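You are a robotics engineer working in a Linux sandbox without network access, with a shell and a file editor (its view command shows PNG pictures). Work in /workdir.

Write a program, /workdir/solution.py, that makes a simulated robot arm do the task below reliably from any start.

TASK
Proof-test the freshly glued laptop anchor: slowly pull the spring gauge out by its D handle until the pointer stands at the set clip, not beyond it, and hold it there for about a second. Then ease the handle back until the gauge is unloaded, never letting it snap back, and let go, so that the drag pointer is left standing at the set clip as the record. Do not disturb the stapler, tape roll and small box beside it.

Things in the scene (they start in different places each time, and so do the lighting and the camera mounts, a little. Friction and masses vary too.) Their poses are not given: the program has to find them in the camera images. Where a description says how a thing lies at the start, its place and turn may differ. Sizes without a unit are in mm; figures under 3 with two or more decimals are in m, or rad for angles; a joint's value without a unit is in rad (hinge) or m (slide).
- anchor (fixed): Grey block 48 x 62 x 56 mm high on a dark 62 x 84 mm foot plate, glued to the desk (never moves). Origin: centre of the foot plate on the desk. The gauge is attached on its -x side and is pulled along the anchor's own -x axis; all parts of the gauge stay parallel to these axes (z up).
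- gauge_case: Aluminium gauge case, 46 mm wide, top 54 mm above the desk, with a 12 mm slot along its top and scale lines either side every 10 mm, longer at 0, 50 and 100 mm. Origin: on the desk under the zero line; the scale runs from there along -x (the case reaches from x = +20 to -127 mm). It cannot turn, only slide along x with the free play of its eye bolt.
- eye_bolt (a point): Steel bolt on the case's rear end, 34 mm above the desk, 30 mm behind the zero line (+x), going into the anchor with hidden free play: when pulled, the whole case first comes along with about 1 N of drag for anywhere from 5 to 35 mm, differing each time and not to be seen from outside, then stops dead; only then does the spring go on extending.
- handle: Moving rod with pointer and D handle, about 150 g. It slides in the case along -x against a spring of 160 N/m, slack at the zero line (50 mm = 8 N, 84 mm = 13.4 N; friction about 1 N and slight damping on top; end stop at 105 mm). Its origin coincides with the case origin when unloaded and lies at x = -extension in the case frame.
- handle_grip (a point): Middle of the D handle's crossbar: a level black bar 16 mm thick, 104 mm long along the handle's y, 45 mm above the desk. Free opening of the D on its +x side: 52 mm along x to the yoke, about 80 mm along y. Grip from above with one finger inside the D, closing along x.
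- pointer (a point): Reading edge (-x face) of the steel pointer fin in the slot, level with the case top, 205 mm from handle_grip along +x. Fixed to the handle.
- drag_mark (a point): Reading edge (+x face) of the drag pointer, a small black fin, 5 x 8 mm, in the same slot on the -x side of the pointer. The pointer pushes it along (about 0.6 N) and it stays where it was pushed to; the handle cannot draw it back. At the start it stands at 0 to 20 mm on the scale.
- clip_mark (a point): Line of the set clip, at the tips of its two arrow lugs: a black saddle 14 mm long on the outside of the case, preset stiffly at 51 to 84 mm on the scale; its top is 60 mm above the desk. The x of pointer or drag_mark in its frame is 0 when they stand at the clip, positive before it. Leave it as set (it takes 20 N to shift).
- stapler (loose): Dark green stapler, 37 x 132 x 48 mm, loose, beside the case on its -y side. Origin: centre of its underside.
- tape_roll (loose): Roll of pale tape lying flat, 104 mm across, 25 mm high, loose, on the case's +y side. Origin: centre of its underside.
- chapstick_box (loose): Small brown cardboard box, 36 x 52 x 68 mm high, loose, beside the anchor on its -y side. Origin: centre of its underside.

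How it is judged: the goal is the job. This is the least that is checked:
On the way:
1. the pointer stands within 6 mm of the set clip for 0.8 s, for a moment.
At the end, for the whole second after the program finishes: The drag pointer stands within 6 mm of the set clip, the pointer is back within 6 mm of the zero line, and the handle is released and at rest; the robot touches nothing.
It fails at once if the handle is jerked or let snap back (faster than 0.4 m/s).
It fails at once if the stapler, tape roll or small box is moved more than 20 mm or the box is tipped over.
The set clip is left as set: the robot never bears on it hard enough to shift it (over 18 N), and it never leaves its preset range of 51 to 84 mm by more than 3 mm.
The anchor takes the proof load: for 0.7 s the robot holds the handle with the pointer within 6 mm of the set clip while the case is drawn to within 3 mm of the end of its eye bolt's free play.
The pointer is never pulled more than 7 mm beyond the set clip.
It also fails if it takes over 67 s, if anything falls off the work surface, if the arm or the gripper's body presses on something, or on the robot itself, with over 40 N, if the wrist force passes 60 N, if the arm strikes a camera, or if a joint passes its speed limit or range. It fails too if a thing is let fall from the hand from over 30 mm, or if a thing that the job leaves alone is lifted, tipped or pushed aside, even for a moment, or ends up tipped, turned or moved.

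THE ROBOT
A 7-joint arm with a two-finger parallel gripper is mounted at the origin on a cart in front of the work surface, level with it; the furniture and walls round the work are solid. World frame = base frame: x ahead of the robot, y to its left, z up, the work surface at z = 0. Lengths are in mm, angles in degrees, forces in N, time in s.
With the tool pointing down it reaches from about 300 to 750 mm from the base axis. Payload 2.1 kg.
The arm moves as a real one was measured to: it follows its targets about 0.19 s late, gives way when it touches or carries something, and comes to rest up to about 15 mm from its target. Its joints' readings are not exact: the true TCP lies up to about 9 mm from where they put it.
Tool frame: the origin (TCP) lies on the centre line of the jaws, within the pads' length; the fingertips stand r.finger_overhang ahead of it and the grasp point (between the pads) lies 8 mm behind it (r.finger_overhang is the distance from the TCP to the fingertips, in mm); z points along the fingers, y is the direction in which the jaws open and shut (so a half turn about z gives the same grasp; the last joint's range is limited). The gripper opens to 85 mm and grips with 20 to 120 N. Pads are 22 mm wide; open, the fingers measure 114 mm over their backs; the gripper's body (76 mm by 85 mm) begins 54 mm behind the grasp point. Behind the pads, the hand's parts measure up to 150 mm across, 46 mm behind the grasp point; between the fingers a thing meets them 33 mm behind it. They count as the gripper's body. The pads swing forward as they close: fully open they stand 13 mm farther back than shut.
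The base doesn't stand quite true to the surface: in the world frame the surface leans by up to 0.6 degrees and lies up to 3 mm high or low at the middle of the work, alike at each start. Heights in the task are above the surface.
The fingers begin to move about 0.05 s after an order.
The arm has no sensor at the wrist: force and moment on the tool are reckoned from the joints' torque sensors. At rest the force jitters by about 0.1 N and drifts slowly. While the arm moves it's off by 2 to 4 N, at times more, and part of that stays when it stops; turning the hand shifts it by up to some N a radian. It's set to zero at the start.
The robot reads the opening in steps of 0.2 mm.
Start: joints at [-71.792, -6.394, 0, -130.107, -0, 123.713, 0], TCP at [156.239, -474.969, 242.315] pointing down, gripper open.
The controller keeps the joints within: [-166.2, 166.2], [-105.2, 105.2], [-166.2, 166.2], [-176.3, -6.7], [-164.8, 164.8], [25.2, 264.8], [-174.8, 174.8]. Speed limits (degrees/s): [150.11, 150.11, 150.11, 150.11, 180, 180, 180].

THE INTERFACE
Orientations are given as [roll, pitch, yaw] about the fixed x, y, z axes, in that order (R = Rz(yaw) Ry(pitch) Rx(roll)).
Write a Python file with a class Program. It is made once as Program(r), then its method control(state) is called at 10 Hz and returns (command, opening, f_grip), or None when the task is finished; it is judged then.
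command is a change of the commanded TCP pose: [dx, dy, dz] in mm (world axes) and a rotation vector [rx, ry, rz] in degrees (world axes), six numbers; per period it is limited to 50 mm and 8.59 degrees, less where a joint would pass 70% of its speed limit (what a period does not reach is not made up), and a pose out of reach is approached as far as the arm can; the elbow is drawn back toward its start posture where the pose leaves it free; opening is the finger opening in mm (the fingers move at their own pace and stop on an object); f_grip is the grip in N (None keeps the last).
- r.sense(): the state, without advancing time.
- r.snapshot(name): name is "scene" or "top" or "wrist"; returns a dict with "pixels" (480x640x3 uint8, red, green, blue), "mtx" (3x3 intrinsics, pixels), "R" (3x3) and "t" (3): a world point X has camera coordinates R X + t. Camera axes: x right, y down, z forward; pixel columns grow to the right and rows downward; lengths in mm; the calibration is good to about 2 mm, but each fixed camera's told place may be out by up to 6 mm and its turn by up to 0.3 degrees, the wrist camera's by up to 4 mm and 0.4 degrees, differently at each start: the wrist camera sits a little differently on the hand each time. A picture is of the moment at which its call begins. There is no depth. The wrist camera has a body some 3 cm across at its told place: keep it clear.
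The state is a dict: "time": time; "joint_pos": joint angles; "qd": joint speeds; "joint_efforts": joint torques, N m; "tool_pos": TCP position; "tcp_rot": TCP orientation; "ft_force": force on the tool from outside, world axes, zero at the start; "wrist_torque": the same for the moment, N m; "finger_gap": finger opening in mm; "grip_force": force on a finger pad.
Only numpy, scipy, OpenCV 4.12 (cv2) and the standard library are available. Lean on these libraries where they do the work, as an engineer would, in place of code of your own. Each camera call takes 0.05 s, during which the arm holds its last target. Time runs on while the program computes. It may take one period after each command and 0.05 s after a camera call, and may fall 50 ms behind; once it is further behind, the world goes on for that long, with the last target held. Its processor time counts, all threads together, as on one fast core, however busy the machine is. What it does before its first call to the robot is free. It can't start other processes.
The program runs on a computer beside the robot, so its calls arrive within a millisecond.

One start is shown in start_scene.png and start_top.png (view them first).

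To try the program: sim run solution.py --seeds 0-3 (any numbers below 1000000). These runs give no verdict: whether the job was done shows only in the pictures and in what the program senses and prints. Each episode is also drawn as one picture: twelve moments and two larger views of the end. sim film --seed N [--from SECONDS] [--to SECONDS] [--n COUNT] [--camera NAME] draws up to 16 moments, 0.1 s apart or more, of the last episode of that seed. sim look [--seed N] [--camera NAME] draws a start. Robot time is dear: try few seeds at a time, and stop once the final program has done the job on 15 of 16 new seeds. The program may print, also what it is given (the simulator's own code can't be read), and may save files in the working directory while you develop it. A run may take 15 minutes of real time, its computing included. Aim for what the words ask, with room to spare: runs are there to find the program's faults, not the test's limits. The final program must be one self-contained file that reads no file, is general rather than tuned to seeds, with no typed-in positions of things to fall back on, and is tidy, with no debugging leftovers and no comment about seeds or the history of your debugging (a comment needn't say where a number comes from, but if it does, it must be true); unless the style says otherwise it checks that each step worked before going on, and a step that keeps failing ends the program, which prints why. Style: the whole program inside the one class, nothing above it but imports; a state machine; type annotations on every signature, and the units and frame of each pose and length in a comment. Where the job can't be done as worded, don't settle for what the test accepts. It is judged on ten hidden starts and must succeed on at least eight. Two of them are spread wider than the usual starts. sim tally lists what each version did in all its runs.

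View /workdir/start_scene.png

View /workdir/start_top.png

```bash
cd /workdir; ls -la; sim --help; sim run --help; sim look --help; sim film --help; nproc
```

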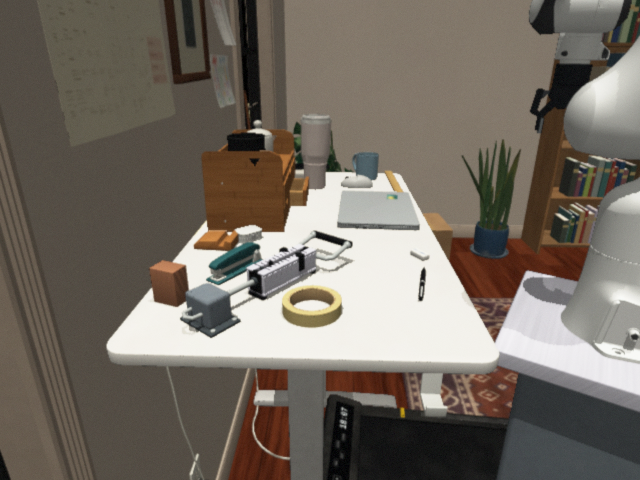

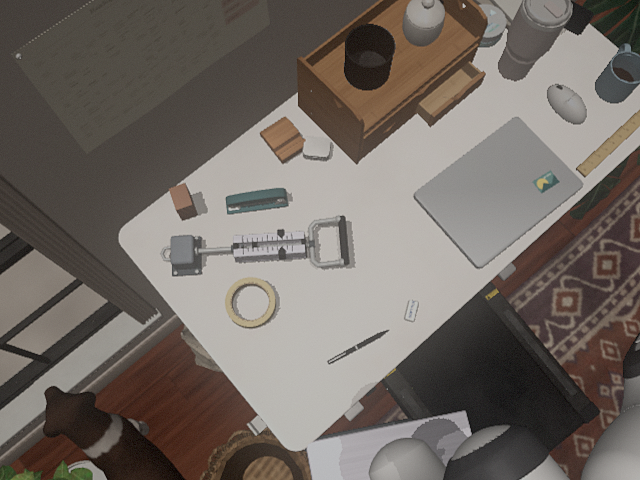

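```text
total 940
drwxr-xr-x  3 agent agent   4096 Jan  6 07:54 .
drwxr-xr-x 23 root  root    4096 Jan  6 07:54 ..
drwxr-xr-x  2 agent agent   4096 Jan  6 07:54 pics
-rw-r--r--  1 agent agent 455805 Jan  1  1970 start_scene.png
-rw-r--r--  1 agent agent 488627 Jan  1  1970 start_top.png
usage: sim [-h] {run,look,film,tally} ...

positional arguments:
  {run,look,film,tally}

options:
  -h, --help            show this help message and exit
usage: sim run [-h] [--seeds SEEDS] [--film] program

positional arguments:
  program

options:
  -h, --help     show this help message and exit
  --seeds SEEDS
  --film
usage: sim look [-h] [--seed SEED] [--camera CAMERA]

options:
  -h, --help       show this help message and exit
  --seed SEED
  --camera CAMERA
usage: sim film [-h] [--seed SEED] [--from START] [--to STOP] [--n N]
                [--camera CAMERA]

options:
  -h, --help       show this help message and exit
  --seed SEED
  --from START
  --to STOP
  --n N
  --camera CAMERA
4
```

```bash
cd /workdir; for s in 0 1 2 3 4 5; do sim look --seed $s --camera top; done; sim look --seed 0 --camera wrist; ls pics; python3 -c "import cv2,scipy,numpy;print(cv2.__version__,scipy.__version__,numpy.__version__)"; sim tally
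```

```text
picture: /workdir/pics/look_1.png
picture: /workdir/pics/look_2.png
picture: /workdir/pics/look_3.png
picture: /workdir/pics/look_4.png
picture: /workdir/pics/look_5.png
picture: /workdir/pics/look_6.png
picture: /workdir/pics/look_7.png
look_1.png
look_2.png
look_3.png
look_4.png
look_5.png
look_6.png
look_7.png
4.12.0 1.16.1 2.3.5
no runs yet
```

```bash
cd /workdir; python3 -c "
import cv2,numpy as np
im=[cv2.imread(f'pics/look_{i}.png') for i in range(1,7)]
print(im[0].shape)
cv2.imwrite('m.png',np.vstack([np.hstack(im[:3]),np.hstack(im[3:])]))"
```

View /workdir/m.png

View /workdir/pics/look_7.png

```text
(480, 640, 3)
```

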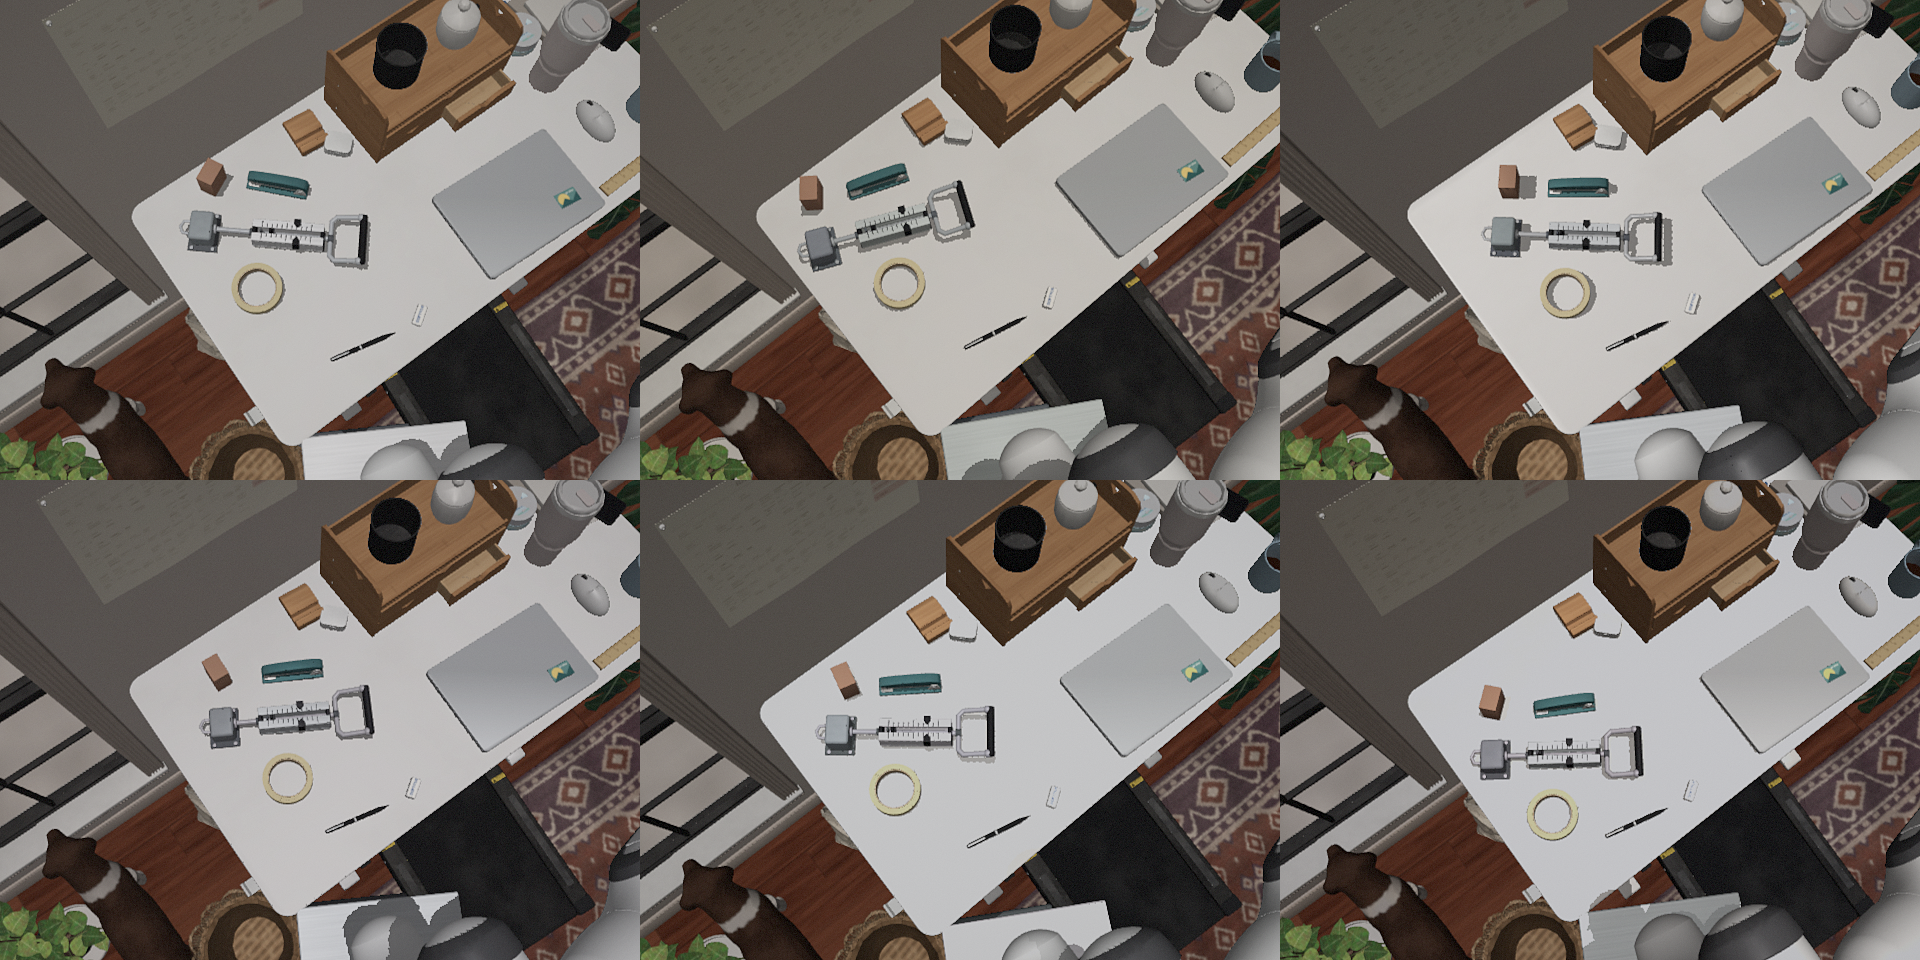

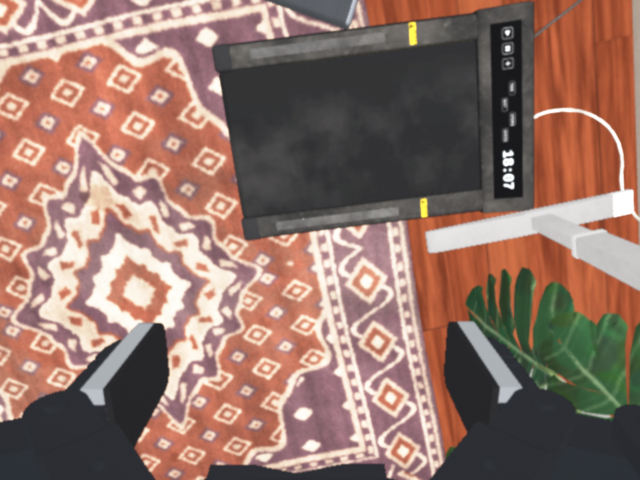

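```bash
cd /workdir; mkdir -p data; cat > probe0.py <<'E'
import numpy as np, pickle, time
class Program:
    def __init__(s,r):
        s.r=r
    def control(s,st):
        d={n:s.r.snapshot(n) for n in ("scene","top","wrist")}
        d['st']=st
        np.set_printoptions(precision=3,suppress=True)
        print(st, s.r.finger_overhang)
        for n in ("scene","top","wrist"):
            c=d[n];print(n,c['mtx'],c['R'],-np.array(c['R']).T@c['t'])
        pickle.dump(d,open(f'data/p0_{time.time():.3f}.pkl','wb'))
        return None
E
sim run probe0.py --seeds 0-1; ls data
```

```text
seed 0: ran (1.45 s)
  peaks (forces smoothed over 0.04 s; joint_speed as a share of its limit): {'wrist_N': 0.04, 'joint_speed': 0.0}
  printed:
    {'time': 0.0, 'joint_pos': array([ -71.792,   -6.277,    0.   , -130.128,    0.   ,  123.722,
              0.   ]), 'qd': array([-0.207, -0.085, -0.166, -0.017,  0.096,  0.3  ,  0.032]), 'joint_efforts': array([  0.088, -26.878,   0.039,  23.174,   0.665,   2.47 ,   0.079]), 'tool_pos': array([ 156.148, -474.687,  241.143]), 'tcp_rot': array([180.   ,   0.129, -71.792]), 'ft_force': array([0., 0., 0.]), 'wrist_torque': array([-0.002, -0.001, -0.003]), 'grip_force': 0.0, 'finger_gap': 85.491} 11.0
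    scene [[441.45    0.    318.267]
     [  0.    441.45  238.858]
     [  0.      0.      1.   ]] [[-0.864 -0.502 -0.02 ]
     [-0.17   0.33  -0.929]
     [ 0.473 -0.799 -0.371]] [ 94.389 763.17  381.846]
    top [[658.156   0.    309.271]
     [  0.    658.156 235.124]
     [  0.      0.      1.   ]] [[-0.104 -0.995  0.001]
     [-0.95   0.099 -0.296]
     [ 0.294 -0.031 -0.955]] [ 148.521  144.681 1321.246]
    wrist [[463.606   0.    321.266]
     [  0.    463.606 240.054]
     [  0.      0.      1.   ]] [[ 0.95   0.312 -0.   ]
     [ 0.301 -0.915  0.268]
     [ 0.083 -0.255 -0.963]] [ 139.127 -406.758  371.829]
seed 1: ran (1.45 s)
  peaks (forces smoothed over 0.04 s; joint_speed as a share of its limit): {'wrist_N': 0.04, 'joint_speed': 0.0}
  printed:
    {'time': 0.0, 'joint_pos': array([ -71.792,   -6.277,    0.   , -130.129,    0.   ,  123.723,
             -0.   ]), 'qd': array([-0.177, -0.01 ,  0.22 ,  0.158,  0.122,  0.147,  0.089]), 'joint_efforts': array([  0.095, -26.825,   0.064,  23.238,   0.713,   2.49 ,   0.078]), 'tool_pos': array([ 156.148, -474.688,  241.139]), 'tcp_rot': array([-180.   ,    0.129,  -71.791]), 'ft_force': array([0., 0., 0.]), 'wrist_torque': array([ 0.003, -0.008,  0.002]), 'grip_force': 0.0, 'finger_gap': 85.491} 11.0
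    scene [[441.45    0.    318.267]
     [  0.    441.45  238.858]
     [  0.      0.      1.   ]] [[-0.841 -0.541 -0.001]
     [-0.204  0.319 -0.926]
     [ 0.501 -0.779 -0.379]] [110.576 781.55  384.449]
    top [[658.156   0.    309.271]
     [  0.    658.156 235.124]
     [  0.      0.      1.   ]] [[-0.164 -0.986 -0.009]
     [-0.948  0.16  -0.273]
     [ 0.271 -0.036 -0.962]] [ 148.27   133.998 1316.745]
    wrist [[463.606   0.    321.266]
     [  0.    463.606 240.054]
     [  0.      0.      1.   ]] [[ 0.95   0.312 -0.   ]
     [ 0.301 -0.915  0.268]
     [ 0.083 -0.255 -0.963]] [ 139.123 -406.759  371.834]
2 run
p0_1799222149.799.pkl
p0_1799222149.906.pkl
```

```bash
cd /workdir; cat > v0.py <<'E'
import pickle,glob,cv2,numpy as np
out=[]
for f in sorted(glob.glob('data/p0_*')):
    d=pickle.load(open(f,'rb'))
    c=d['top']; im=c['pixels'][:,:,::-1]
    out.append(cv2.resize(im[170:290,140:390],None,fx=6,fy=6,interpolation=cv2.INTER_CUBIC))
    K,R,t=map(np.array,(c['mtx'],c['R'],c['t']));C=-R.T@t
    for uv in [(363,238),(203,230),(325,203),(180,247),(380,160),(550,90)]:
        r=R.T@np.linalg.solve(K,[*uv,1]);print(uv,C+r*(45-C[2])/r[2])
cv2.imwrite('m.png',np.vstack(out))
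E
python3 v0.py
```

View /workdir/m.png

```text
(363, 238) [524.46464915  -4.79726347  45.        ]
(203, 230) [574.98579479 316.87240131  45.        ]
(325, 203) [607.39182694  63.49707354  45.        ]
(180, 247) [543.78512153 365.06104744  45.        ]
(380, 160) [691.05220838 -62.27840139  45.        ]
(550, 90) [ 816.95219346 -453.23067152   45.        ]
(363, 238) [483.03260724 -18.70493437  45.        ]
(203, 230) [553.23663589 296.08181769  45.        ]
(325, 203) [568.6636019   43.77754545  45.        ]
(180, 247) [525.68061015 345.84260745  45.        ]
(380, 160) [642.23709078 -84.70122928  45.        ]
(550, 90) [ 738.97490051 -473.14343955   45.        ]
```

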